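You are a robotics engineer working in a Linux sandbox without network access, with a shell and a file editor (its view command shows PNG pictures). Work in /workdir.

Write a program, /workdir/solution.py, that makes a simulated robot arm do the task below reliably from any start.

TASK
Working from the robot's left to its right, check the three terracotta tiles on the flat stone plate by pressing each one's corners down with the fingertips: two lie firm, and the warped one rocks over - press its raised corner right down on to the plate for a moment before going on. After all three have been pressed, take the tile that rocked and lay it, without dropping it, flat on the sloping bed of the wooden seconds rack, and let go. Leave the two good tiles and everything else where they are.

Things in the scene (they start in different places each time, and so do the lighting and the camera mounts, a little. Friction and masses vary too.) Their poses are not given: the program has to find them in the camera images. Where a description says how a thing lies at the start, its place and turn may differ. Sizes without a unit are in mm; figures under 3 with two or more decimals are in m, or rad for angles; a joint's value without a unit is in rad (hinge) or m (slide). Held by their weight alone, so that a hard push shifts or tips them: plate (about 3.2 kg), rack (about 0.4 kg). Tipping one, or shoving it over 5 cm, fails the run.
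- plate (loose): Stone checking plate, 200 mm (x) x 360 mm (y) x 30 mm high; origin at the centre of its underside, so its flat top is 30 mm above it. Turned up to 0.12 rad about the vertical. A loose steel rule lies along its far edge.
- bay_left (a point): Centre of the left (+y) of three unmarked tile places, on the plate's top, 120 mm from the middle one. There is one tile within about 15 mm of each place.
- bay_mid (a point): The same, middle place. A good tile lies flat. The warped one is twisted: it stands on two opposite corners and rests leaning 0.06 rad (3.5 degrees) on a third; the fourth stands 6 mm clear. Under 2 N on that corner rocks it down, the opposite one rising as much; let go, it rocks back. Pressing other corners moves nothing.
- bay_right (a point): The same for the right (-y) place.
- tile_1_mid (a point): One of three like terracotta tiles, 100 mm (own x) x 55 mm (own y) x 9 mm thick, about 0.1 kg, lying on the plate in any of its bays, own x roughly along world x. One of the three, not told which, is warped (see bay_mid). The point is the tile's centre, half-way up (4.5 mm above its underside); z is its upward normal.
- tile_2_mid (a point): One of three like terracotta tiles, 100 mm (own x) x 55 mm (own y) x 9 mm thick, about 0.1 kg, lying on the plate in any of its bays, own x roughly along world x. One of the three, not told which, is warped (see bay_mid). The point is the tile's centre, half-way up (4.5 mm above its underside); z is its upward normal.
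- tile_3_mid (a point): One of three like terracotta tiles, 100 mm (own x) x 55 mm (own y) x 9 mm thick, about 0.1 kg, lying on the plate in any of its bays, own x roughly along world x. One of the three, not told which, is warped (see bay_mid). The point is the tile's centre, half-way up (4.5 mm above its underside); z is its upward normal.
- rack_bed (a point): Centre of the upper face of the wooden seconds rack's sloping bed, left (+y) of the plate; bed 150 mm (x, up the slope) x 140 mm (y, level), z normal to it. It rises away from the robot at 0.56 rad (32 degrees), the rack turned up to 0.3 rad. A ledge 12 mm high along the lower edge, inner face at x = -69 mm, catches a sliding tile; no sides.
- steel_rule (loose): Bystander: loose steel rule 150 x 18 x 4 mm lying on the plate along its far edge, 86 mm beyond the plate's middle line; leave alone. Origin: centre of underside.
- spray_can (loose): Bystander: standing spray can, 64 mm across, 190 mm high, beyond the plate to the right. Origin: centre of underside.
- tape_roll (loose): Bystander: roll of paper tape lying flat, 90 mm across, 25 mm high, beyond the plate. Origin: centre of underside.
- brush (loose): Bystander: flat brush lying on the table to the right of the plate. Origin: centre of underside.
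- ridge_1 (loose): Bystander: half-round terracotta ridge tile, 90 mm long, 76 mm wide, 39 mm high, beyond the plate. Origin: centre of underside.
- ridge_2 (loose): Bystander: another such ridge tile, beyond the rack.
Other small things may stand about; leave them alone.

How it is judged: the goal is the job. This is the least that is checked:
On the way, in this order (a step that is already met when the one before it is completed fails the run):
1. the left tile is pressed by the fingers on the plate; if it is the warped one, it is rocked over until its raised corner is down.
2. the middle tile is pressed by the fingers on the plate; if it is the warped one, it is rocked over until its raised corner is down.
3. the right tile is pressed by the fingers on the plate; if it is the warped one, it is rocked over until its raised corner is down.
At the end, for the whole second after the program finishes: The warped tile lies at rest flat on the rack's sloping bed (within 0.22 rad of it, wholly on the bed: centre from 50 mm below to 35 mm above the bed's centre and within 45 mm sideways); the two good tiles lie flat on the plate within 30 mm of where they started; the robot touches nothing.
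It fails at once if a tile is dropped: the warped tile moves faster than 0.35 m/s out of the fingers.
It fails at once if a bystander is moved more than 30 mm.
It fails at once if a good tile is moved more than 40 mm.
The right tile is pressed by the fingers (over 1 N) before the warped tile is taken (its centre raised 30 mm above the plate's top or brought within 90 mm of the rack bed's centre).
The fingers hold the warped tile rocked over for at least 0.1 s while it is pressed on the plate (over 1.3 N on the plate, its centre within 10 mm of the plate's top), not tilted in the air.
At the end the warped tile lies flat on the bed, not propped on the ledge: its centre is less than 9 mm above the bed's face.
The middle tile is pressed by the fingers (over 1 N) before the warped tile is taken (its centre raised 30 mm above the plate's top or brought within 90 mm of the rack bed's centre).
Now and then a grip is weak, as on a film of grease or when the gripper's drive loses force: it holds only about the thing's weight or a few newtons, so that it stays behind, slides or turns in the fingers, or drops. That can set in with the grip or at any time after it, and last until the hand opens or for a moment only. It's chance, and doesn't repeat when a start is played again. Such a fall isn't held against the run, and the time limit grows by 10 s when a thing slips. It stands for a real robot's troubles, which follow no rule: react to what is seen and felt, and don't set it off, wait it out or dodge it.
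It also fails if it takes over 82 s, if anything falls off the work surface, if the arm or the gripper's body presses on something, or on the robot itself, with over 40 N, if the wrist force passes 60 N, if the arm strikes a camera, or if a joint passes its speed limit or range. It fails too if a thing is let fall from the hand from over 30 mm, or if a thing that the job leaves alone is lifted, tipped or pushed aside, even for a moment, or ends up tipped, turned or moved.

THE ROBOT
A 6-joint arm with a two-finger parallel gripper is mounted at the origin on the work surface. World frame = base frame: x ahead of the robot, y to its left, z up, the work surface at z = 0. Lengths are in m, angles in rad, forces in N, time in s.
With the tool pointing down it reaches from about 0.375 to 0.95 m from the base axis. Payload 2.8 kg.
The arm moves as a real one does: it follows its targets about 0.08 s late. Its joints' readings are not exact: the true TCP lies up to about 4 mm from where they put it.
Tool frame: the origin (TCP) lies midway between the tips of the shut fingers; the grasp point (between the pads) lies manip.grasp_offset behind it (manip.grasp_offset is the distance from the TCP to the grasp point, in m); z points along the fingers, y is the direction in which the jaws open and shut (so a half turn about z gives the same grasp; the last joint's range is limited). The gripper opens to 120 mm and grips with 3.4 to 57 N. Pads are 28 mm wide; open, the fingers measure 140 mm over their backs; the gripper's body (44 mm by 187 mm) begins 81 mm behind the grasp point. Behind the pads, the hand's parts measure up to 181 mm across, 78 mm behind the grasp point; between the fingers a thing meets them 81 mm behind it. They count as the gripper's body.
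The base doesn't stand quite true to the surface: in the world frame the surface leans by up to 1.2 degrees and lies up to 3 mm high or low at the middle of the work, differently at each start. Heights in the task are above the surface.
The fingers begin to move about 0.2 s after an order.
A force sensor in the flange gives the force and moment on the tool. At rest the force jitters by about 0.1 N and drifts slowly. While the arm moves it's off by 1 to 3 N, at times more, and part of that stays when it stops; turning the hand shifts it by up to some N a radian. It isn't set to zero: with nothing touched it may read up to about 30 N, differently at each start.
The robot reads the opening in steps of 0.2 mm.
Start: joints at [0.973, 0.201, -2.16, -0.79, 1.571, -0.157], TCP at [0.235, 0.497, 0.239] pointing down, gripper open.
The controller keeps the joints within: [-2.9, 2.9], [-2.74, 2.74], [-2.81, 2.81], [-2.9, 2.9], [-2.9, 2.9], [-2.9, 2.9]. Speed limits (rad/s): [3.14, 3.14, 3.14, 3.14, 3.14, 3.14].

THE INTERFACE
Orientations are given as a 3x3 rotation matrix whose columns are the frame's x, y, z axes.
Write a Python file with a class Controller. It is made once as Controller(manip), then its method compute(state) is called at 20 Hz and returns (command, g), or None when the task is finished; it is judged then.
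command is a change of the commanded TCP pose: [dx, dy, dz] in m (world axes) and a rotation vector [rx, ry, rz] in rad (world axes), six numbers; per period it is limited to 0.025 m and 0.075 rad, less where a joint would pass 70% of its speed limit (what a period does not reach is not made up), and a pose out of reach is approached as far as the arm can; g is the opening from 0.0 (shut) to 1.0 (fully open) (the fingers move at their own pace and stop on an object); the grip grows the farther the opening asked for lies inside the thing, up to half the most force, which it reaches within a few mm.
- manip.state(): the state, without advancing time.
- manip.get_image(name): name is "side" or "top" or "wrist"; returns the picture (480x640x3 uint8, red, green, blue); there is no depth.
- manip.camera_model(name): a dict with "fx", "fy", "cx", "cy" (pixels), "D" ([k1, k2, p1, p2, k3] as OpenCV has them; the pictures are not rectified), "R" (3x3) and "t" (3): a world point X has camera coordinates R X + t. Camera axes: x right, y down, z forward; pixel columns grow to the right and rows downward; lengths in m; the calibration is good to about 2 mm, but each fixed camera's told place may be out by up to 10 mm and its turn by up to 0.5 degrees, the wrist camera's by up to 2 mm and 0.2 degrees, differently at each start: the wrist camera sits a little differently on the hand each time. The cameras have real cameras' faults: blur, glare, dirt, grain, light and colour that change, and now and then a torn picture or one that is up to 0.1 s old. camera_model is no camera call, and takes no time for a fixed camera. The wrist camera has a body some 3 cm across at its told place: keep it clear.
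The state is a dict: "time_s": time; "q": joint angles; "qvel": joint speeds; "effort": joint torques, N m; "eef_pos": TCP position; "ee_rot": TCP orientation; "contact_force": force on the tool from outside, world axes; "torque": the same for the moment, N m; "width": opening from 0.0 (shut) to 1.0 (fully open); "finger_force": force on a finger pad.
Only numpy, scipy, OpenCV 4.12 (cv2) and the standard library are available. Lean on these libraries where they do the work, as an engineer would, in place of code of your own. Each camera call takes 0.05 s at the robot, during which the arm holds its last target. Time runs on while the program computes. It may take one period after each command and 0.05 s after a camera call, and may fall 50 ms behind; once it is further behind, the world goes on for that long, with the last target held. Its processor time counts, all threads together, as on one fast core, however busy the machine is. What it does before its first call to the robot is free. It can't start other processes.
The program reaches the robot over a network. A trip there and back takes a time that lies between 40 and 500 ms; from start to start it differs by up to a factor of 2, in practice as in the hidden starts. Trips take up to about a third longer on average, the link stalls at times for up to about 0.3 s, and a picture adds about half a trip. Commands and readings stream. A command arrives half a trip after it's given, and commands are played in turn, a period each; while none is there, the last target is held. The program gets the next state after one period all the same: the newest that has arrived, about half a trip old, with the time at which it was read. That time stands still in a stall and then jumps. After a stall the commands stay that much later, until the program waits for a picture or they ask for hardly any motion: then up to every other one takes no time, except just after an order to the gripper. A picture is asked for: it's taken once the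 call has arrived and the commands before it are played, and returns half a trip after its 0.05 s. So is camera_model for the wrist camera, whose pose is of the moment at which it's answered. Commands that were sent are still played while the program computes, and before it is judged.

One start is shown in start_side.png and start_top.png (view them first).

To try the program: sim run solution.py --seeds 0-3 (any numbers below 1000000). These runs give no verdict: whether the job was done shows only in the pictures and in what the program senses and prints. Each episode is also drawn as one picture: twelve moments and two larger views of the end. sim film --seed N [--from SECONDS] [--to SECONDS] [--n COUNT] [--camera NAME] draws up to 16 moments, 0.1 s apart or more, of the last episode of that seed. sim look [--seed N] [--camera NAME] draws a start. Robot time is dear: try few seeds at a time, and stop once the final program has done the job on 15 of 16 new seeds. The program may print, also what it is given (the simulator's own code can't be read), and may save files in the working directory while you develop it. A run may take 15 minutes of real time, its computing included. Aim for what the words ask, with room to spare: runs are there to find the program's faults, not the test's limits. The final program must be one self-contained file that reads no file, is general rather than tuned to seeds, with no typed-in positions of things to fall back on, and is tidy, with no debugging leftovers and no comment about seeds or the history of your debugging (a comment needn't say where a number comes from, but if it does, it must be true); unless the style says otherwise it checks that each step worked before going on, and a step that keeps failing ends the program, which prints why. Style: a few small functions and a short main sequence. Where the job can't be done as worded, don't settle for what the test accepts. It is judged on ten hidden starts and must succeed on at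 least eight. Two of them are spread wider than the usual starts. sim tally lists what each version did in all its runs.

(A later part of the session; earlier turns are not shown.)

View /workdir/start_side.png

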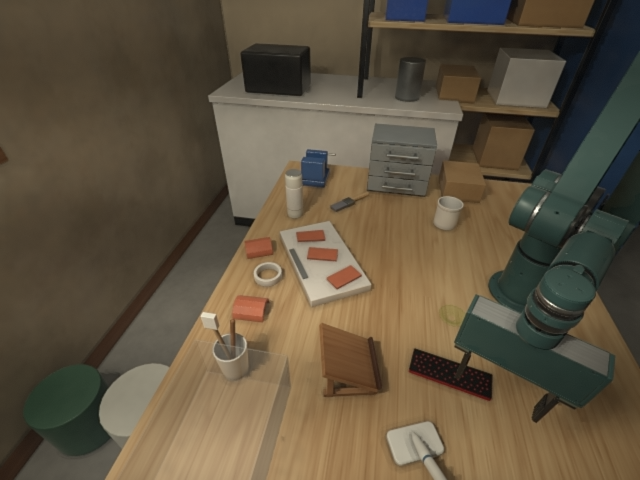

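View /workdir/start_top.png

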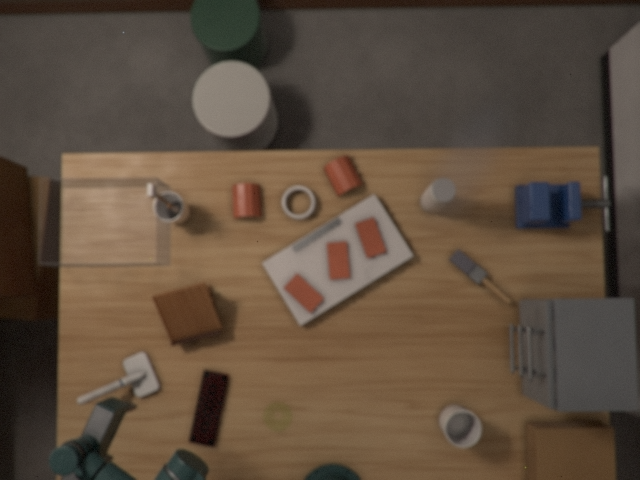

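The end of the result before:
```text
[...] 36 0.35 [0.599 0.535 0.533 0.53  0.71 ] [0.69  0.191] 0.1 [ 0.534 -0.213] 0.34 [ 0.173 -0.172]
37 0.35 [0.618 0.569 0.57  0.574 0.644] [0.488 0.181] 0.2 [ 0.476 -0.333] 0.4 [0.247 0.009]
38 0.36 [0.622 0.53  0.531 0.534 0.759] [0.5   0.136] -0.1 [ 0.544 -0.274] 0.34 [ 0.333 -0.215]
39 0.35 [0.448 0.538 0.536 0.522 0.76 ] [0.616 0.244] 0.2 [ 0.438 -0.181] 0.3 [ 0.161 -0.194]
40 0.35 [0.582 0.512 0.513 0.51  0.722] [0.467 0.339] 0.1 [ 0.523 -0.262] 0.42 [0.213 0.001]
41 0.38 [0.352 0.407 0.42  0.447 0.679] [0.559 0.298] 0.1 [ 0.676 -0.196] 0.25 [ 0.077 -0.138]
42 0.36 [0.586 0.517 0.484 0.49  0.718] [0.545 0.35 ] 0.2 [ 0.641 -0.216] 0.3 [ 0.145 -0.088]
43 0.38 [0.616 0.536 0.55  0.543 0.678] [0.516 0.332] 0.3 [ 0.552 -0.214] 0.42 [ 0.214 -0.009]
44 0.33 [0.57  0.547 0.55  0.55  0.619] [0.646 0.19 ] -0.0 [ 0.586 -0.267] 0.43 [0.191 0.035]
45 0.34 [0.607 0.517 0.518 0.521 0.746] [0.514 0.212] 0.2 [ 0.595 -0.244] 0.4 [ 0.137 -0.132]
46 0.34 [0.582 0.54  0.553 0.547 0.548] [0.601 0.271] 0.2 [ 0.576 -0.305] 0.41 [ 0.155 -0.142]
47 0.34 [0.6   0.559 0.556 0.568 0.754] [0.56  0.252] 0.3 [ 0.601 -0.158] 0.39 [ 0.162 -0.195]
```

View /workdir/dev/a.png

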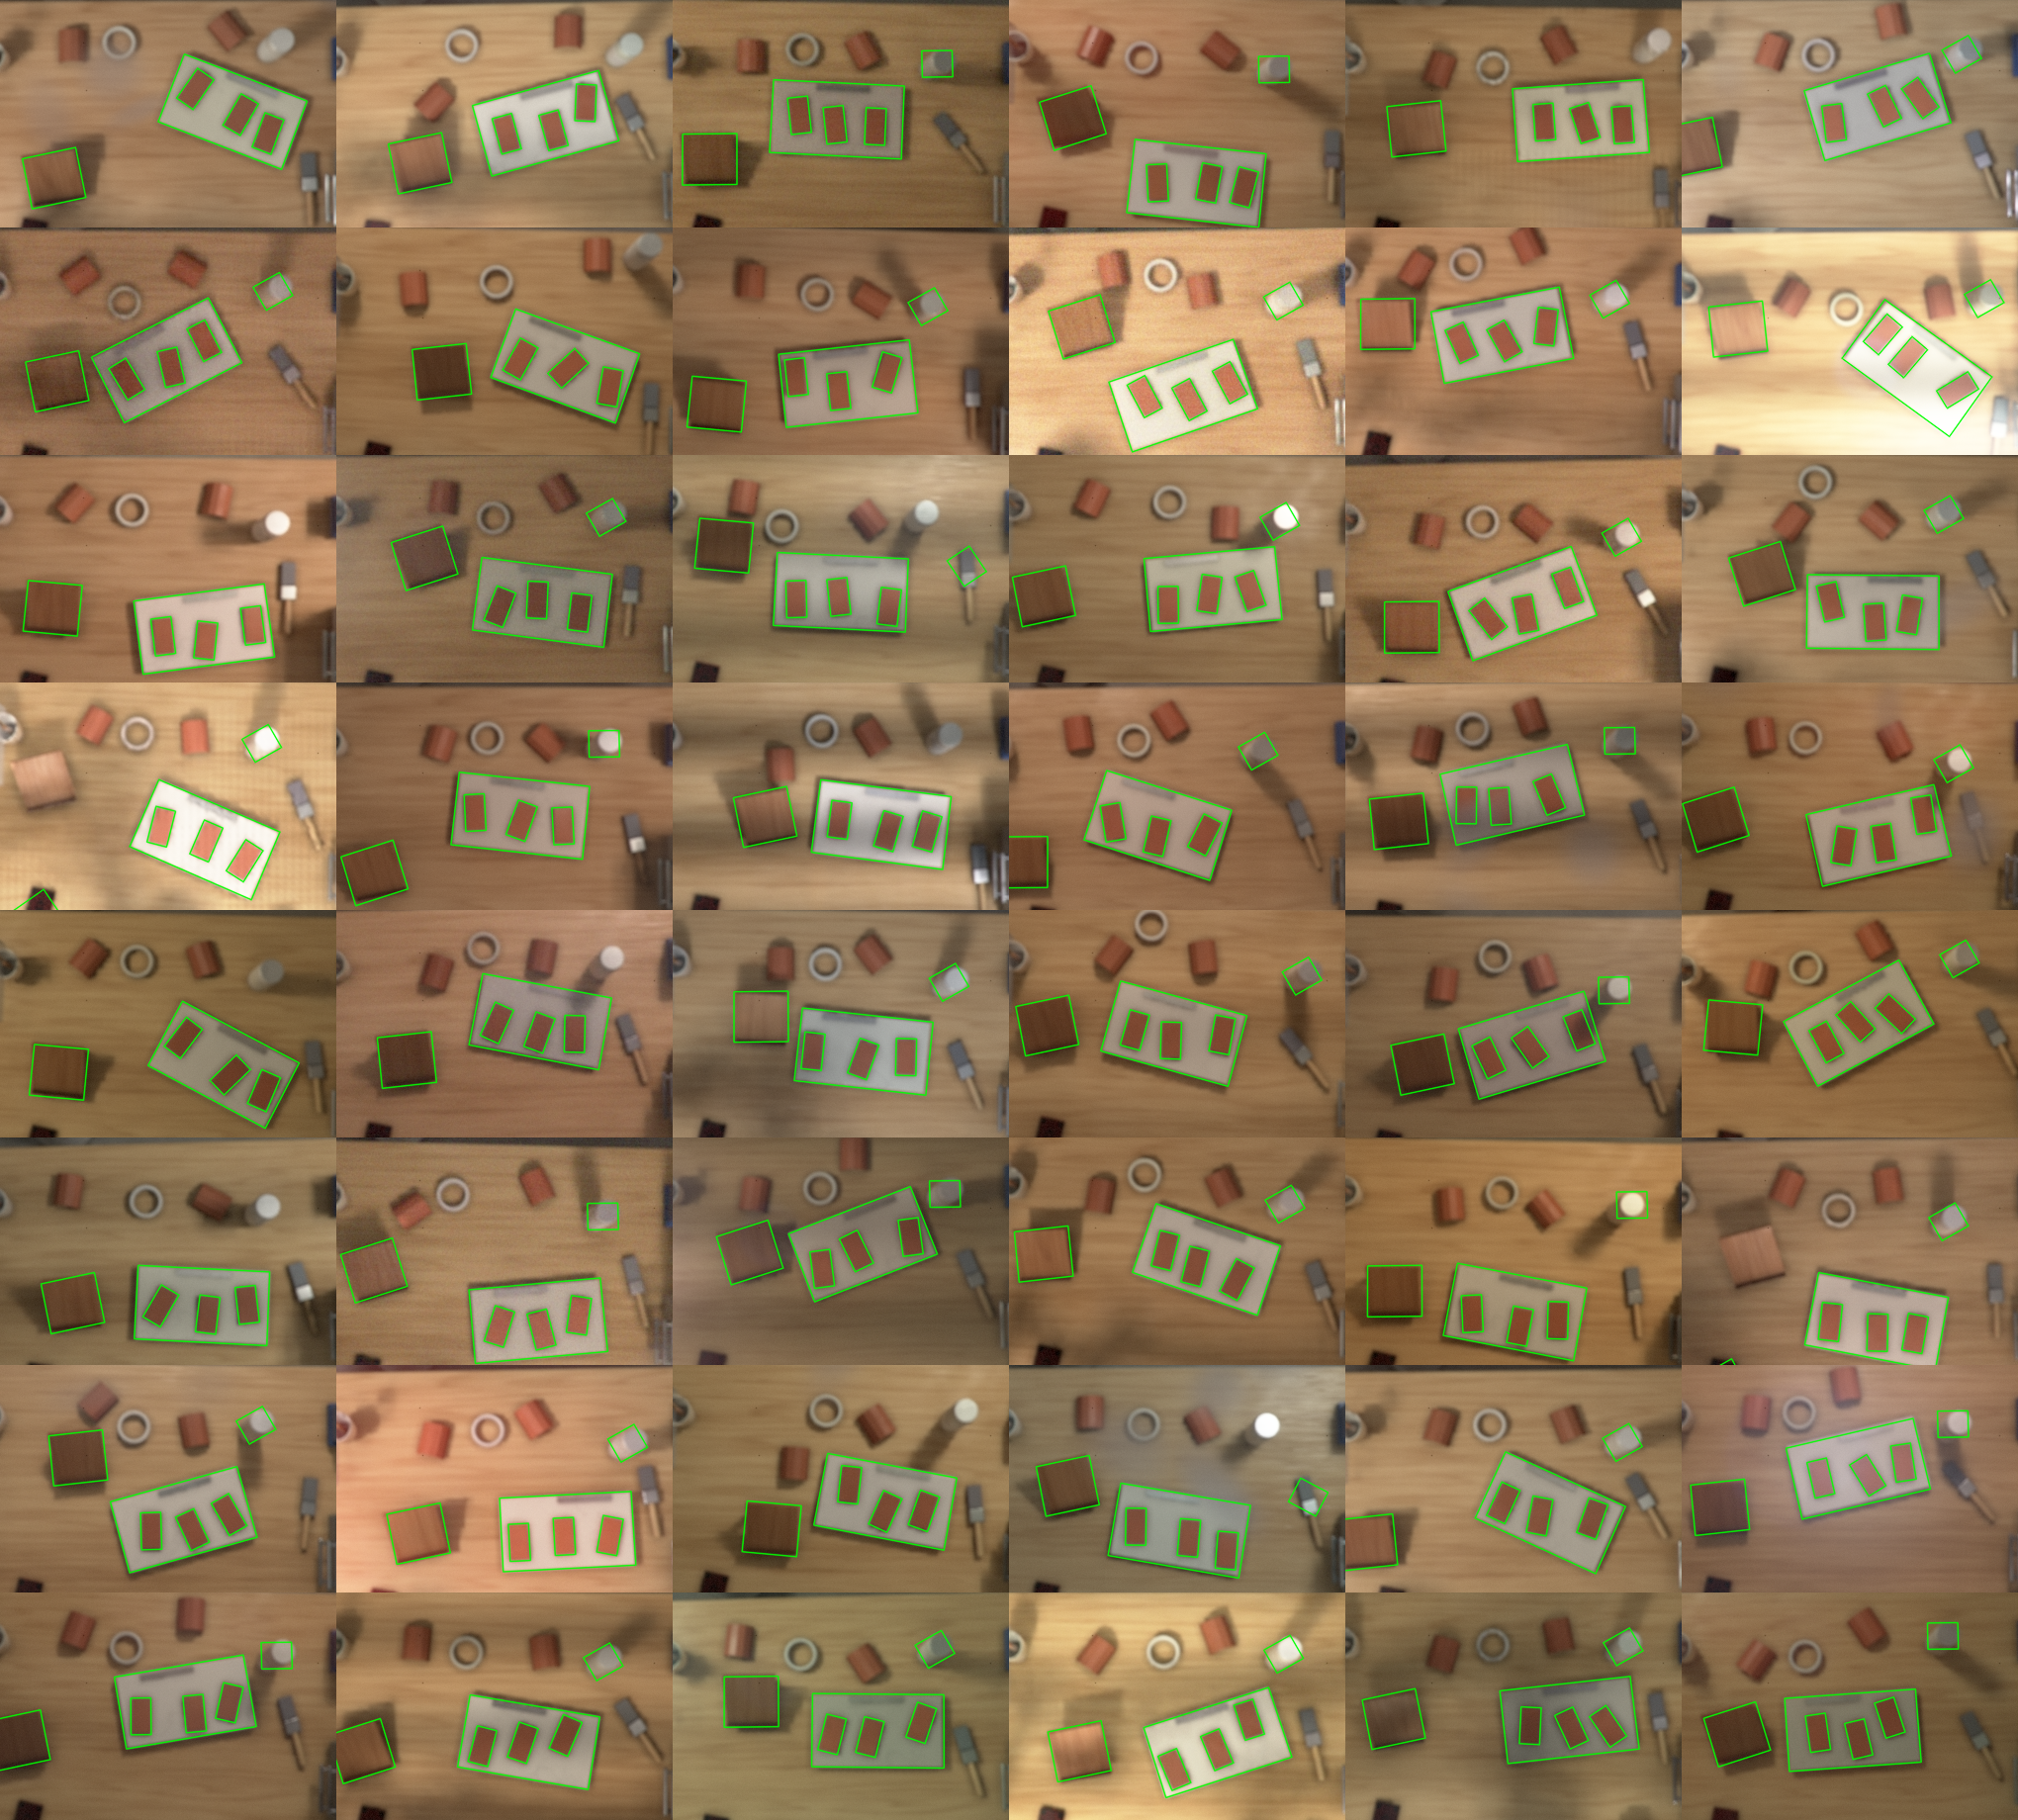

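```bash
cd /workdir; cat > solution.py <<'E'
"""Press the corners of three tiles, left to right, and lay the one that rocks on the seconds rack.

The top camera gives the layout; the wrist camera measures each thing from close by and sees whether
a pressed tile rocks; heights are found by touch. Motions are generators of one command per period.
"""
from collections import namedtuple
from itertools import islice, product

import cv2
import numpy as np
from scipy.ndimage import gaussian_filter, map_coordinates
from scipy.optimize import least_squares
from scipy.spatial.transform import Rotation

cv2.setNumThreads(1)

DT = 0.05
UP = np.array([0.0, 0.0, 1.0])
FLIP = np.diag([1.0, -1.0, -1.0])       # tool frame <-> hand frame, whose z points from fingertips to wrist
OPENING = 0.120
TILE = np.array([0.100, 0.055, 0.009])
PLATE = np.array([0.200, 0.360, 0.030])
BOX = np.array(list(product((-0.5, 0.5), repeat=3)))
CORNERS = np.array([[-1, 1, 0], [1, 1, 0], [1, -1, 0], [-1, -1, 0]]) * [0.039, 0.018, 0]
SLOPE, BED_HEIGHT = 0.56, 0.077
LEDGE = np.array([-0.072, 0.0, 0.006])  # middle of the ledge in the bed's frame
AT_LEDGE = -0.069 + TILE[0] / 2         # where on the bed a tile that touches the ledge has its centre
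CAN_RADIUS = 0.032
ROCKED = 0.06                           # half the angle through which the warped tile rocks
# Colours, as weights on log(red, green, blue); all but LIGHT are blind to shadows.
RED, WARM, CLAY, LIGHT = np.float32([[1, -1, 0], [1, 0, -1], [1, -1.5, 0.5], [0.4, 0.4, 0.2]])

Pose = namedtuple("Pose", "p R")
Scene = namedtuple("Scene", "tiles racks cans")


class Failure(Exception):
    """A step that keeps failing."""


def turn(yaw, pitch=0.0):
    """Frame turned about the vertical, its x axis raised by the pitch."""
    return Rotation.from_euler("ZY", [yaw, -pitch]).as_matrix()


def spin(vector):
    return Rotation.from_rotvec(vector).as_matrix()


def rotvec(R):
    return Rotation.from_matrix(R).as_rotvec()


def yaw_of(R):
    return np.arctan2(R[1, 0], R[0, 0])


def relative(pose, frame):
    return Pose((pose.p - frame.p) @ frame.R, frame.R.T @ pose.R)


def compose(frame, pose):
    return Pose(frame.p + frame.R @ pose.p, frame.R @ pose.R)


# ---------------------------------------------------------------- seeing

def camera_pose(model):
    R = np.array(model["R"])
    return Pose(-R.T @ model["t"], R.T)


class View:
    """A picture, the camera that took it, and the part of it that the hand does not hide."""

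    def __init__(self, image, model, camera):
        self.log = np.log(cv2.medianBlur(image, 3).astype(np.float32) + 8)
        self.model, self.camera = model, camera
        self.free = np.ones(image.shape[:2], np.uint8)

    def project(self, points):
        m = self.model
        c = (points - self.camera.p) @ self.camera.R
        n = c[..., :2] / c[..., 2:]
        r2 = (n * n).sum(-1, keepdims=True)
        return n * (1 + m["D"][0] * r2 + m["D"][1] * r2 ** 2) * [m["fx"], m["fy"]] + [m["cx"], m["cy"]]

    def hide(self, points):
        cv2.fillConvexPoly(self.free, cv2.convexHull(self.project(points).astype(np.int32)), 0)


def rectangles(view, colour, size, near, reach, frames, step, rim=0.012, least=0.15):
    """Yield (score, pose), best first, of rectangles with more of the colour than their rim on every side."""
    nx, ny, w = (2 * int(s / step / 2) + 1 for s in (size[0], size[1], rim))
    x, y = (step * np.arange(-n, n + 1) for n in int(reach / step) + w + np.array([nx, ny]) // 2)
    grid = np.stack(np.broadcast_arrays(x[:, None], y, 0.0), -1)
    inside = np.linalg.norm(grid, axis=-1) <= reach
    scores, places = [], []
    for R in frames:
        points = near + grid @ R.T
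        pixels = view.project(points).astype(np.float32)
        plane = cv2.remap(view.log, pixels, None, cv2.INTER_LINEAR, borderMode=cv2.BORDER_REPLICATE) @ colour
        sides = []
        for axis, n, across, along in ((0, nx, (3, w), (ny, 1)), (1, ny, (w, 3), (1, nx))):
            strip = cv2.blur(plane, across)
            for s in (1, -1):
                rise = np.roll(strip, s * (n - w) // 2, axis) - np.roll(strip, s * (n + w) // 2, axis)
                sides.append(cv2.blur(rise / (np.abs(rise) + 1), along)[inside])
        scores.append((np.mean(sides, 0) + np.min(sides, 0)) / 2)
        places.append(points[inside])
    scores, places = np.array(scores), np.array(places)
    while scores.max() > least:
        at = np.unravel_index(scores.argmax(), scores.shape)
        yield scores[at], Pose(places[at], frames[at[0]])
        scores[np.linalg.norm(places - places[at], axis=-1) < min(size[:2]) * 0.75] = -1


def best(found):
    return next(found, (0, None))[1]


def fan(R, width, step):
    """Frames turned either way about the z axis of R."""
    return [R @ turn(a) for a in np.arange(-width, width + step / 2, step)]


def survey(top):
    """Rough layout: the tiles from left to right, and what may be the rack and the spray can."""
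    ahead = np.array([0.66, 0.0, PLATE[2]])     # middle of the arm's reach
    plate = best(rectangles(top, -5 * WARM, PLATE, ahead, 0.4, fan(np.eye(3), 1.0, 0.07), 0.006, 0.018))
    if plate is None:
        return None
    tiles = [best(rectangles(top, 5 * RED, TILE, plate.p + plate.R @ [0, y, TILE[2] / 2], 0.05,
                             fan(plate.R, 0.8, 0.08), 0.0025)) for y in (0.12, 0.0, -0.12)]
    if any(tile is None for tile in tiles):
        return None

    def off_plate(pose):
        return (np.abs(relative(pose, plate).p) > PLATE / 2 + 0.02)[:2].any()

    racks = rectangles(top, 30 * RED - 1.5 * LIGHT, (0.135, 0.145), np.r_[plate.p[:2] + [0, 0.4], BED_HEIGHT],
                       0.32, fan(np.eye(3), 0.6, 0.1), 0.005)
    cans = rectangles(top, -5 * WARM, (0.07, 0.08), np.r_[tiles[2].p[:2], 0.1], 0.23,
                      fan(np.eye(3), 1.0, 0.5), 0.005)
    return Scene(tiles,
                 [r for _, r in islice(racks, 6) if off_plate(r) and r.p[0] > 0.36][:3],
                 [c.p for _, c in islice(cans, 4) if off_plate(c) and c.p[0] > tiles[2].p[0] + 0.03])


def tile_edges(view, tile, search):
    """Points on the tile's expected outline, their normals in the picture, and the edge pixels found there."""
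    corners = BOX * TILE
    pixels = view.project(tile.p + corners @ tile.R.T)
    a = cv2.convexHull(pixels.astype(np.float32), returnPoints=False)[:, 0]
    points, normals = [], []
    for i, j in zip(a, np.roll(a, -1)):
        count = int(np.linalg.norm(corners[j, :2] - corners[i, :2]) / 0.002)
        du, dv = pixels[j] - pixels[i]
        points += list(np.linspace(corners[i], corners[j], count + 4)[2:-2])
        normals += [np.array([dv, -du]) / np.hypot(du, dv)] * count
    points, normals = np.array(points), np.array(normals)
    offsets = np.arange(-search, search + 0.1, 0.25)
    rays = view.project(tile.p + points @ tile.R.T)[:, None] + offsets[:, None] * normals[:, None]
    at = [rays[..., 1], rays[..., 0]]
    fall = -gaussian_filter(map_coordinates(view.log @ CLAY, at, order=1, mode="nearest"), (0.7, 4), (0, 1))
    seen = map_coordinates(view.free, at, order=0).all(1)
    return points[seen], normals[seen], rays[np.arange(len(rays)), fall.argmax(1)][seen]


def fit_tile(view, guess, shift, tilt):
    """Fit a tile's outline, expecting it within about shift and tilt of the guess; None if it does not fit."""
    def moved(x):
        return compose(guess, Pose(x[:3] * shift, spin(x[3:] * tilt)))

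    def errors(x):
        tile = moved(x)
        return ((view.project(tile.p + points @ tile.R.T) - edges) * normals).sum(1)

    x = np.zeros(6)
    for search in (14, 8, 5):
        points, normals, edges = tile_edges(view, moved(x), search)
        if len(points) < 25:
            return None
        x = least_squares(lambda x: np.r_[errors(x), x], x, loss="cauchy" if search < 10 else "soft_l1",
                          max_nfev=12).x
    return moved(x) if np.mean(np.abs(errors(x)) < 1.5) > 0.6 else None


def see_tile(view, guess):
    rough = best(rectangles(view, 10 * CLAY, TILE, guess.p, 0.04, fan(guess.R, 0.24, 0.06), 0.0015, 0.006))
    return rough and fit_tile(view, rough, 0.01, 0.15)


def see_bed(view, guess):
    """Pose of the rack's bed, from the dark bar that its ledge makes."""
    near = guess.p + turn(yaw_of(guess.R), SLOPE) @ LEDGE
    ledge = best(rectangles(view, -4 * (LIGHT + WARM), (0.0127, 0.140), near, 0.05, fan(guess.R, 0.24, 0.015),
                            0.001, 0.005, least=0.3))
    if ledge is None:
        return None
    R = turn(yaw_of(ledge.R), SLOPE)
    return Pose(ledge.p - R @ LEDGE, R)


# ---------------------------------------------------------------- moving

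class Arm:
    """Keeps the commanded pose of the hand, and turns moves into commands."""

    def __init__(self, manip):
        self.manip = manip
        self.model = manip.camera_model("wrist")
        self.state = manip.state()
        self.mount = relative(camera_pose(self.model), self.pose)
        self.target = self.pose
        self.opening = 0.0

    @property
    def pose(self):
        return Pose(np.array(self.state["eef_pos"]), self.state["ee_rot"] @ FLIP)

    @property
    def width(self):
        return self.state["width"] * OPENING

    def holds_tile(self):
        return abs(self.width - TILE[1]) < 0.005

    def step(self, p, R):
        command = np.r_[p - self.target.p, rotvec(R @ self.target.R.T)]
        self.target = Pose(p, R)
        return command

    def wait(self, seconds):
        """Hold still; returns the mean force felt meanwhile."""
        forces = []
        for _ in range(round(seconds / DT)):
            yield np.zeros(6)
            forces.append(self.state["contact_force"])
        return np.mean(forces, 0)

    def move(self, p, R=None, speed=0.25, go_on=lambda: True):
        """Smooth straight move, slow enough for the joints to follow."""
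        start = self.target
        w = np.zeros(3) if R is None else rotvec(R @ start.R.T)
        way = np.linalg.norm(p - start.p)
        count = int(max(way / speed, np.sqrt(way * 5), abs(w[2]) / 0.85, np.hypot(*w[:2]) / 0.3) / DT) + 1
        for share in (1 - np.cos(np.pi * np.arange(1, count + 1) / count)) / 2:
            if not go_on():
                return
            yield self.step(start.p + share * (p - start.p), spin(share * w) @ start.R)

    def settle(self):
        """Wait, in free space, for the arm to stop, and take where it is as its target."""
        still_since = self.state["time_s"]
        for _ in range(50):
            yield np.zeros(6)
            if np.abs(self.state["qvel"]).max() > 0.012:
                still_since = self.state["time_s"]
            arrived = np.linalg.norm(self.pose.p - self.target.p) < 0.0015
            if self.state["time_s"] - still_since > (0.07 if arrived else 0.4):
                break
        self.target = self.pose

    def go(self, p, R=None):
        """Move, stop, and make sure that the hand got there."""
        for _ in range(3):
            yield from self.move(p, R)
            yield from self.settle()
            if np.linalg.norm(self.pose.p - p) < 0.008:
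                return
        raise Failure(f"the hand cannot reach {np.round(p, 3)}")

    def touch(self, direction, travel, force, speed):
        """Advance until something pushes back steadily with the force; returns whether it did."""
        zero = yield from self.wait(0.1)
        start, stamp = self.target.p, None
        while (self.target.p - start) @ direction < travel:
            if (zero - self.state["contact_force"]) @ direction > force:
                # The target runs ahead of the late readings: take back all but enough to keep pressing.
                lead = (self.target.p - self.pose.p) @ direction - force * 0.0005
                yield self.step(self.target.p - np.clip(lead, 0, 0.003) * direction, self.target.R)
                yield from self.wait(0.2)
                for _ in range(4):
                    if (zero - (yield from self.wait(0.15))) @ direction > force:
                        return True
                    yield self.step(self.target.p + 0.0005 * direction, self.target.R)
            fresh, stamp = self.state["time_s"] != stamp, self.state["time_s"]
            yield self.step(self.target.p + fresh * speed * DT * direction, self.target.R)
        return False

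    def jaws(self, opening):
        """Order an opening and wait until the fingers are there or have stopped on something."""
        self.opening = opening
        closing = opening < self.width
        for _ in range(30):
            yield np.zeros(6)
            if abs(self.width - opening) < 0.002 or closing and self.state["finger_force"] > 3:
                break
        yield from self.wait(0.2)

    def view(self):
        image = self.manip.get_image("wrist")
        self.state = self.manip.state()
        hand = self.pose
        view = View(image, self.model, compose(hand, self.mount))
        for side in (1, -1):
            finger = BOX * [0.034, 0.017, 0.085] + [0, side * (self.width / 2 + 0.0055), 0.0415]
            view.hide(hand.p + finger @ hand.R.T)
        view.free[420:] = 0     # the gripper's body
        return view

    def see(self, find, *args):
        """What find makes of a wrist picture, trying again in case of a spoilt one."""
        for _ in range(3):
            found = find(self.view(), *args)
            yield np.zeros(6)
            if found is not None:
                return found
        return None


# ---------------------------------------------------------------- the job

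def clearance(places, R, cans):
    """Least gap between the cans and the gripper's body or camera, with the hand at each of the places."""
    gaps = [1.0]
    for place, can in product(places, cans):
        at = ((can - place) @ R)[:2]
        gaps += [np.linalg.norm(np.maximum(np.abs(at) - [0.022, 0.094], 0)),
                 np.linalg.norm(np.maximum(np.abs(at - [0.05, 0]) - [0.05, 0.022], 0))]
    return min(gaps) - CAN_RADIUS


def pressing_frame(tile, cans):
    """Hand frame nearest to the tile's own that stays well clear of the spray can."""
    frames = [turn(yaw_of(tile.R) + a) for a in sorted(np.arange(-0.6, 2.1, 0.15), key=abs)
              if yaw_of(tile.R) + a < 2.1]      # keeps the last joint within its range
    return max(frames, key=lambda R: min(clearance(tile.p + CORNERS @ tile.R.T, R, cans), 0.03))


def find_layout(arm):
    model = arm.manip.camera_model("top")
    for _ in range(4):
        scene = survey(View(arm.manip.get_image("top"), model, camera_pose(model)))
        yield np.zeros(6)
        if scene and scene.racks:
            return scene
    raise Failure("the top camera does not show the plate, three tiles and the rack")


def measure_rack(arm, guesses):
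    """Pose of the bed, and the line of sight along which it is still uncertain."""
    for guess in guesses:
        yield from arm.go(guess.p + guess.R @ [-0.075, 0, 0.1], guess.R)
        bed = yield from arm.see(see_bed, guess)
        if bed:
            return bed, compose(arm.pose, arm.mount).p - (bed.p + bed.R @ LEDGE)
    raise Failure("the wrist camera does not show the rack's ledge")


def measure_tile(arm, guess, R):
    """Look at a tile from high enough for the gripper's body to pass over the spray can."""
    yield from arm.go(guess.p + R @ [-0.04, 0, 0] + 0.09 * UP, R)
    return (yield from arm.see(see_tile, guess))


def press_corners(arm, tile):
    """Press each corner firmly down; returns the most that the tile was seen to rock."""
    rocks, top = [], tile.p[2] + TILE[2] / 2 + 0.003
    for corner in CORNERS:
        yield from arm.go(np.r_[(tile.p + tile.R @ corner)[:2], top + 0.008])
        if not (yield from arm.touch(-UP, 0.025, 3.5, 0.012)):
            raise Failure("the fingertips found nothing at a tile's corner")
        top = arm.pose.p[2]
        pressed = yield from arm.see(fit_tile, tile, np.array([0.002, 0.002, 0.001]), 0.1)
        if pressed is None:
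            raise Failure("the pressed tile cannot be made out")
        downhill = np.sign(corner) * TILE[[1, 0, 2]] / np.hypot(*TILE[:2])
        rocks.append(relative(pressed, tile).R[:, 2] @ downhill)
        yield from arm.move(np.r_[arm.target.p[:2], top + 0.01])
    return max(rocks)


def check_tiles(arm, scene):
    """Press the tiles from left to right; returns them, which one rocked, and the corrected cans."""
    tiles, rocks, error = [], [], np.zeros(3)
    for name, guess in zip(("left", "middle", "right"), scene.tiles):
        if tiles:
            yield from arm.move(np.r_[tiles[-1].p[:2], tiles[-1].p[2] + 0.08])
        tile = yield from measure_tile(arm, Pose(guess.p + error, guess.R), pressing_frame(guess, scene.cans))
        if tile is None:
            raise Failure(f"the wrist camera does not show the {name} tile")
        error = tile.p - guess.p
        tiles.append(tile)
        rocks.append((yield from press_corners(arm, tile)))
        print(f"{name} tile: rocked by {rocks[-1]:.3f} rad")
    yield from arm.move(tiles[-1].p + 0.08 * UP)
    if max(rocks) < ROCKED:
        raise Failure("none of the tiles rocked")
    return tiles, int(np.argmax(rocks)), [can + error for can in scene.cans]


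def pick(arm, tile, bed, cans):
    """Grip the tile across its width; returns its pose in the hand, or None."""
    # Over a rack near the base the wrist cannot fold far enough, so the hand starts leaning the other way.
    wrist = bed.p - turn(yaw_of(bed.R)) @ [0.313, 0, 0]
    lean = np.clip((0.225 - np.hypot(*wrist[:2])) * 5, 0, 0.2)
    base = turn(yaw_of(tile.R)) if tile.R[2, 2] > np.cos(0.12) else tile.R
    normal = base[:, 2]
    place = max((tile.p - back * base[:, 0] for back in (0, 0.01, 0.02)),
                key=lambda p: min(clearance([p], base, cans), 0.015))
    yield from arm.jaws(TILE[1] + 0.016)
    yield from arm.go(place + 0.013 * normal, base @ turn(0, -lean))
    if not (yield from arm.touch(-normal, 0.035, 3.0, 0.015)):
        return None
    yield from arm.move(arm.target.p + normal * ((arm.pose.p - arm.target.p) @ normal + 0.001))
    yield from arm.jaws(TILE[1] - 0.012)
    if not arm.holds_tile():
        return None
    held = relative(Pose(tile.p, base), arm.pose)
    return Pose(held.p * [1, 0, 1], held.R)


def hand_for(bed, held, x, height):
    """Hand pose that puts the held tile flat over the bed's centre line."""
    R = bed.R @ held.R.T
    return Pose(bed.p + bed.R @ [x, 0, height + TILE[2] / 2] - R @ held.p, R)


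def carry(arm, held, bed):
    """Bring the tile over the bed; returns its pose in the hand as seen there, or None if it was lost."""
    over = hand_for(bed, held, AT_LEDGE + 0.035, 0.06)
    yield from arm.move(arm.target.p + 0.015 * UP, speed=0.03, go_on=arm.holds_tile)
    yield from arm.move(np.r_[arm.target.p[:2], over.p[2] + 0.005], go_on=arm.holds_tile)
    yield from arm.move(*over, go_on=arm.holds_tile)
    yield from arm.move(*hand_for(bed, held, AT_LEDGE + 0.015, 0.025), go_on=arm.holds_tile)
    yield from arm.settle()
    if not arm.holds_tile():
        return None
    tile = yield from arm.see(fit_tile, compose(arm.pose, held), np.array([0.01, 0.002, 0.002]),
                              np.array([0.01, 0.2, 0.01]))
    return relative(tile, arm.pose) if tile else held


def lay(arm, held, bed, sight):
    """Touch the bed with the tile and ease it down to the ledge; returns the bed's pose as felt."""
    normal = bed.R[:, 2]
    yield from arm.go(*hand_for(bed, held, AT_LEDGE + 0.012, 0.012))
    if not arm.holds_tile():
        return bed
    if not (yield from arm.touch(-normal, 0.03, 2.0, 0.008)):
        raise Failure("the rack's bed is not where it was seen")
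    if arm.holds_tile():
        height = relative(compose(arm.pose, held), bed).p[2] - TILE[2] / 2
        bed = Pose(bed.p + sight * height / (sight @ normal), bed.R)
        yield from arm.move(*hand_for(bed, held, AT_LEDGE + 0.012, 0.001))
        yield from arm.move(*hand_for(bed, held, AT_LEDGE + 0.003, 0.0005), speed=0.02)
    return bed


def search(arm, bed, good):
    """Rough pose of a tile that slipped from the hand: on the bench, the plate or the bed."""
    near, R = arm.pose.p, turn(yaw_of(arm.pose.R))
    arm.opening = OPENING
    yield from arm.go(np.r_[near[:2], 0.22], R)
    view = arm.view()
    levels = [Pose(np.r_[near[:2], z + TILE[2] / 2], np.eye(3)) for z in (0, PLATE[2])]
    found = [f for level, reach in zip(levels + [bed], (0.2, 0.2, 0.08))
             for f in islice(rectangles(view, 10 * CLAY, TILE, level.p, reach, fan(level.R, 1.55, 0.1), 0.003,
                                        0.009), 3)
             if all(np.linalg.norm((f[1].p - tile.p)[:2]) > 0.03 for tile in good)]
    if not found:
        raise Failure("the tile slipped and cannot be found")
    return max(found, key=lambda f: f[0])[1]


def lies_on(tile, bed):
    (x, y, z), R = relative(tile, bed)
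    return -0.048 < x < 0.03 and abs(y) < 0.04 and z < 0.014 and R[2, 2] > np.cos(0.15)


def job(arm):
    scene = yield from find_layout(arm)
    bed, sight = yield from measure_rack(arm, scene.racks)
    good, warped, cans = yield from check_tiles(arm, scene)
    guess = good.pop(warped)
    for _ in range(6):
        tile = yield from measure_tile(arm, guess, turn(yaw_of(guess.R), guess.R[2, 0] / 2))
        if tile is None:
            guess = yield from search(arm, bed, good)
            continue
        if lies_on(tile, bed):
            print("the warped tile lies on the rack")
            return
        guess = tile
        held = yield from pick(arm, tile, bed, cans)
        held = held and (yield from carry(arm, held, bed))
        if held:
            bed = yield from lay(arm, held, bed, sight)
            guess = compose(bed, Pose([AT_LEDGE, 0, TILE[2] / 2], np.eye(3)))
        else:
            print("the tile is not in the fingers: looking for it again")
        yield from arm.jaws(TILE[1] + 0.016)
        yield from arm.move(arm.target.p + 0.02 * arm.target.R[:, 2] + 0.02 * UP)
    raise Failure("the tile could not be laid on the rack")


class Controller:
    def __init__(self, manip):
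        self.arm = Arm(manip)
        self.job = job(self.arm)

    def compute(self, state):
        self.arm.state = state
        try:
            command = next(self.job, None)
        except Failure as why:
            print("stopped:", why)
            return None
        return None if command is None else (command, self.arm.opening / OPENING)
E
cat > dev/tail.py <<'E'

import pickle,os,time,inspect
np.set_printoptions(precision=1,suppress=True,linewidth=200)
LOG=[];PICS=[];EV=[];CUR=[None]
def fm(r):
    if isinstance(r,Pose): return f"<{np.array(r.p)*1000} ypr{Rotation.from_matrix(r.R).as_euler('ZYX')*1000}>"
    if isinstance(r,(tuple,list)): return '('+', '.join(fm(x) for x in r)+')'
    if isinstance(r,np.ndarray): return str(r*1000)
    return str(r)
def wrap(f):
    def g(*a,**k):
        r=yield from f(*a,**k)
        A=CUR[0]
        print(f"{A.state['time_s']:.1f} {f.__name__} {fm(r)}"+(f" tcp {A.pose.p*1000} w {A.width*1000:.1f} ff {A.state['finger_force']:.1f}" if f.__name__ in('touch','pick','carry') else f' pic{len(PICS)-1}'))
        return r
    return g
for n in 'find_layout pick carry lay search'.split(): globals()[n]=wrap(globals()[n])
Arm.touch=wrap(Arm.touch)
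_see=wrap(Arm.see)
def see(s,f,*a):
    r=yield from _see(s,f,*a); EV.append((len(PICS)-1,f.__name__,[tuple(x) if isinstance(x,Pose) else x for x in a],r and tuple(r),s.width,tuple(s.pose))); return r
Arm.see=see
_vi=View.__init__
def vi(s,im,m,c): _vi(s,im,m,c); PICS.append((im,m,tuple(c),s.free))
View.__init__=vi
_C=Controller
class Controller(_C):
    def compute(s,st):
        CUR[0]=s.arm
        try: r=_C.compute(s,st)
        except Exception:
            import traceback;print(traceback.format_exc());r=None
        LOG.append((dict(st),s.arm.target.p))
        if r is None:
            n='dev/log/%d.pkl'%(int(PICS[0][0].sum())%100000);print('LOG',n);pickle.dump((LOG,PICS,EV),open(n,'wb'))
        return r
E
mkdir -p dev/log; cat > dev/run.sh <<'E'
cd /workdir; cat solution.py dev/tail.py $2 > dev/dbg.py; sim run dev/dbg.py --seeds $1 > dev/out.txt
awk '/^seed [0-9]+:/{s=$2;sub(":","",s)} /LOG dev/{system("mv "$2" dev/log/s"s".pkl")}' dev/out.txt; cat dev/out.txt >> dev/all.txt
E
time bash dev/run.sh 0-1; cat dev/out.txt
```

```text
seed 0: stopped at 82.00 s: out of time (82.0 s, 0.29 s of it while the program computed)
  peaks (forces smoothed over 0.04 s; joint_speed as a share of its limit): {'wrist_N': 14.95, 'joint_speed': 0.5}
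  printed:
    0.5 find_layout ((<[ 701.8 -123.5   34.5] ypr[-610.    0.    0.]>, <[ 631.1 -246.3   34.5] ypr[-530.    0.    0.]>, <[ 578.1 -321.7   34.5] ypr[-370.    0.    0.]>), (<[465.8 254.2  77. ] ypr[200.   0.   0.]>, <[880.2 377.4  77. ] ypr[-400.    0.    0.]>, <[873.9 204.6  77. ] ypr[500.   0.   0.]>), ([ 806.8 -333.5  100. ])) pic0
    3.0 see <[457. 253.  77.] ypr[ 155. -560.    0.]> pic1
    5.9 see <[ 695.8 -126.    36.1] ypr[-612.8    4.2  -23. ]> pic2
    9.1 touch True tcp [677.6 -89.2  40.9] w 0.4 ff 4.2
    9.4 see <[ 697.9 -126.9   35.7] ypr[-615.    19.4    2.3]> pic3
    12.3 touch True tcp [ 740.4 -134.4   40.4] w 0.4 ff 4.5
    12.6 see <[ 698.7 -126.7   35.9] ypr[-598.8   37.2   -6.1]> pic4
    15.6 touch True tcp [ 718.5 -164.4   40.5] w 0.4 ff 5.1
    15.9 see <[ 697.7 -126.3   36. ] ypr[-582.5   61.3   11.1]> pic5
    18.6 touch True tcp [ 655.  -117.1   40.2] w 0.4 ff 5.0
    19.0 see <[ 699.8 -127.9   37.2] ypr[-605.5  -31.5   31.7]> pic6
    left tile: rocked by 0.065 rad
    21.4 see <[ 625.8 -248.9   33. ] ypr[-512.4   17.5   -4.1]> pic7
    23.9 touch True tcp [ 600.5 -215.3   39.6] w 0.4 ff 5.6
    24.4 see <[ 627.  -249.4   33.5] ypr[-516.8    6.4    1.6]> pic8
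    27.3 touch True tcp [ 671.7 -253.8   39.4] w 0.4 ff 6.8
    27.6 see <[ 629.2 -249.5   32.8] ypr[-501.5    1.4    0.2]> pic9
    30.1 touch True tcp [ 652.4 -284.6   39. ] w 0.4 ff 6.3
    30.6 see <[ 630.1 -248.2   32.4] ypr[-482.6   37.4  -56.5]> pic10
    33.5 touch True tcp [ 584.7 -244.7   39.3] w 0.4 ff 6.8
    33.8 see <[ 630.9 -249.8   35.6] ypr[-494.    -1.2 -143. ]> pic11
    middle tile: rocked by 0.000 rad
    36.5 see <[ 573.3 -326.    32.7] ypr[-362.6    8.9   27.5]> pic12
    39.6 touch True tcp [ 545.3 -297.9   38.8] w 0.4 ff 5.5
    39.9 see <[ 575.8 -327.8   33.3] ypr[-363.5    2.6   17.7]> pic13
    42.6 touch True tcp [ 618.5 -324.4   38.6] w 0.4 ff 4.8
    42.9 see <[ 575.9 -327.2   32.6] ypr[-374.2   31.5   32.3]> pic14
    45.4 touch True tcp [ 605.6 -358.9   38.2] w 0.4 ff 4.8
    45.8 see <[ 577.6 -328.9   32.5] ypr[-335.3   14.8    6.8]> pic15
    48.5 touch True tcp [ 531.9 -329.4   38.4] w 0.4 ff 6.6
    48.8 see <[ 574.4 -328.    30.7] ypr[-369.  -126.5    6. ]> pic16
    right tile: rocked by 0.046 rad
    51.6 see <[ 698.7 -127.7   36.6] ypr[-606.1    4.1   20.3]> pic17
    55.8 touch True tcp [ 701.4 -127.8   31.9] w 71.1 ff 5.1
    56.2 pick None tcp [ 700.3 -127.3   32.1] w 71.1 ff 0.1
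    the tile is not in the fingers: looking for it again
    58.6 see <[ 700.1 -128.9   36.4] ypr[-611.6    5.2  -14.3]> pic18
    62.2 touch True tcp [ 702.8 -129.7   31.9] w 71.1 ff 5.3
    62.6 pick None tcp [ 701.5 -129.2   32.1] w 71.1 ff 0.0
    the tile is not in the fingers: looking for it again
    64.9 see <[ 701.2 -130.8   36. ] ypr[-617.5    3.    21.5]> pic19
    68.2 touch True tcp [ 703.  -131.3   31.9] w 71.1 ff 4.4
    68.6 pick None tcp [ 703.  -131.3   31.9] w 71.1 ff 4.4
    the tile is not in the fingers: looking for it again
    70.7 see <[ 704.6 -131.3   36.3] ypr[-627.5    2.8    9.2]> pic20
    74.5 touch True tcp [ 707.3 -131.3   31.9] w 71.1 ff 4.9
    75.0 pick None tcp [ 707.3 -131.4   31.9] w 71.1 ff 4.9
    the tile is not in the fingers: looking for it again
    77.2 see <[ 709.3 -130.8   36.3] ypr[-636.6    7.2   12.1]> pic21
    81.2 touch True tcp [ 711.9 -131.5   31.9] w 71.1 ff 5.3
    81.6 pick None tcp [ 711.8 -131.5   31.9] w 71.1 ff 3.2
    the tile is not in the fingers: looking for it again
seed 1: stopped at 82.00 s: out of time (82.0 s, 0.29 s of it while the program computed)
  peaks (forces smoothed over 0.04 s; joint_speed as a share of its limit): {'wrist_N': 17.53, 'joint_speed': 0.45}
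  printed:
    0.5 find_layout ((<[569.2 -31.9  34.5] ypr[260.   0.   0.]>, <[ 576.2 -159.9   34.5] ypr[180.   0.   0.]>, <[ 651.7 -253.    34.5] ypr[-60.   0.   0.]>), (<[493.3 197.3  77. ] ypr[200.   0.   0.]>, <[649.8 123.5  77. ] ypr[-100.    0.    0.]>, <[878.7 412.7  77. ] ypr[-600.    0.    0.]>), ([ 782.6 -346.7  100. ])) pic0
    4.7 see <[501.  183.5  77. ] ypr[ 185. -560.   -0.]> pic1
    6.7 see <[577.5 -49.2  34. ] ypr[224.1  28.5  25.5]> pic2
    9.3 touch True tcp [538.  -40.5  40.8] w 0.4 ff 4.9
    9.5 see <[579.2 -49.6  34.4] ypr[223.9  17.4  12.1]> pic3
    12.4 touch True tcp [614.2 -22.9  39.7] w 0.4 ff 5.3
    12.6 see <[579.9 -49.7  33.9] ypr[206.   36.   34.5]> pic4
    15.0 touch True tcp [622.1 -59.3  39.7] w 0.4 ff 5.5
    15.2 see <[582.2 -50.6  33.7] ypr[239.4  38.1   3.8]> pic5
    17.9 touch True tcp [544.6 -75.4  40.6] w 0.4 ff 7.5
    18.1 see <[579.6 -51.8  31.4] ypr[ 212.4 -104.3   -9.6]> pic6
    left tile: rocked by 0.032 rad
    20.6 see <[ 585.2 -180.2   34.3] ypr[228.2  52.6  -5. ]> pic7
    23.4 touch True tcp [ 543.7 -172.1   40.9] w 0.4 ff 6.9
    23.7 see <[ 586.4 -181.    34.6] ypr[223.   13.7 -12.5]> pic8
    26.4 touch True tcp [ 621.7 -154.4   39.8] w 0.4 ff 5.2
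    26.7 see <[ 586.1 -183.7   34.4] ypr[236.9 -61.1 272.3]> pic9
    29.1 touch True tcp [ 628.4 -190.8   39.8] w 0.4 ff 4.2
    29.4 see <[ 587.5 -181.9   34.1] ypr[242.4  54.6 -45.7]> pic10
    31.9 touch True tcp [ 553.  -207.    40.8] w 0.4 ff 6.2
    32.2 see <[ 590.4 -183.1   34.5] ypr[238.3  18.1  20.6]> pic11
    middle tile: rocked by 0.039 rad
    35.6 see <[ 661.  -275.2   35.6] ypr[-95.5  30.4 144.3]> pic12
    38.7 touch True tcp [ 624.6 -255.2   39.6] w 0.4 ff 3.8
    39.0 see <[ 661.7 -274.4   35.7] ypr[-89.4 -40.3  99.6]> pic13
    41.8 touch True tcp [ 703.4 -262.1   38.4] w 0.4 ff 3.6
    42.0 see <[ 664.8 -274.5   36.1] ypr[-126.2  113.   -29.8]> pic14
    44.5 touch True tcp [ 699.5 -297.5   38.9] w 0.4 ff 3.3
    44.7 see <[ 665.7 -276.4   35. ] ypr[-107.1   94.5  -28. ]> pic15
    47.3 touch True tcp [ 621.1 -289.5   39.3] w 0.4 ff 4.6
    47.5 see <[ 665.4 -277.4   36.5] ypr[-99.8   7.2  96.4]> pic16
    right tile: rocked by 0.188 rad
    51.3 see <[ 662.8 -275.7   35.2] ypr[-95.5   8.6   3. ]> pic17
    55.2 touch True tcp [ 664.2 -276.8   30.3] w 71.1 ff 6.1
    55.6 pick None tcp [ 664.1 -276.8   30.3] w 71.1 ff 6.1
    the tile is not in the fingers: looking for it again
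    57.7 see <[ 665.3 -280.2   35.3] ypr[-95.8  15.   15.5]> pic18
    61.2 touch True tcp [ 666.4 -280.7   30.3] w 71.1 ff 5.3
    61.6 pick None tcp [ 666.4 -280.7   30.4] w 71.1 ff 2.3
    the tile is not in the fingers: looking for it again
    63.9 see <[ 665.2 -280.9   34.9] ypr[-96.4  12.9 -10.5]> pic19
    67.8 touch True tcp [ 666.4 -281.2   30.3] w 71.1 ff 5.4
    68.2 pick None tcp [ 666.4 -281.2   30.3] w 71.1 ff 5.4
    the tile is not in the fingers: looking for it again
    70.1 see <[ 667.5 -284.7   34.4] ypr[-92.2   1.3 -17.5]> pic20
    74.0 touch True tcp [ 668.7 -285.4   30.3] w 71.1 ff 5.5
    74.4 pick None tcp [ 668.7 -285.4   30.3] w 71.1 ff 5.4
    the tile is not in the fingers: looking for it again
    76.5 see <[ 670.2 -289.    34.6] ypr[-92.3   9.    5.4]> pic21
    80.3 touch True tcp [ 671.6 -289.9   30.2] w 71.1 ff 5.4
    80.7 pick None tcp [ 671.6 -289.9   30.2] w 71.1 ff 5.4
    the tile is not in the fingers: looking for it again
seed 0 drawn, picture: /workdir/pics/film_4_0.png
seed 1 drawn, picture: /workdir/pics/film_4_1.png
2 run

real	2m34.025s
user	0m0.053s
sys	0m0.025s
```

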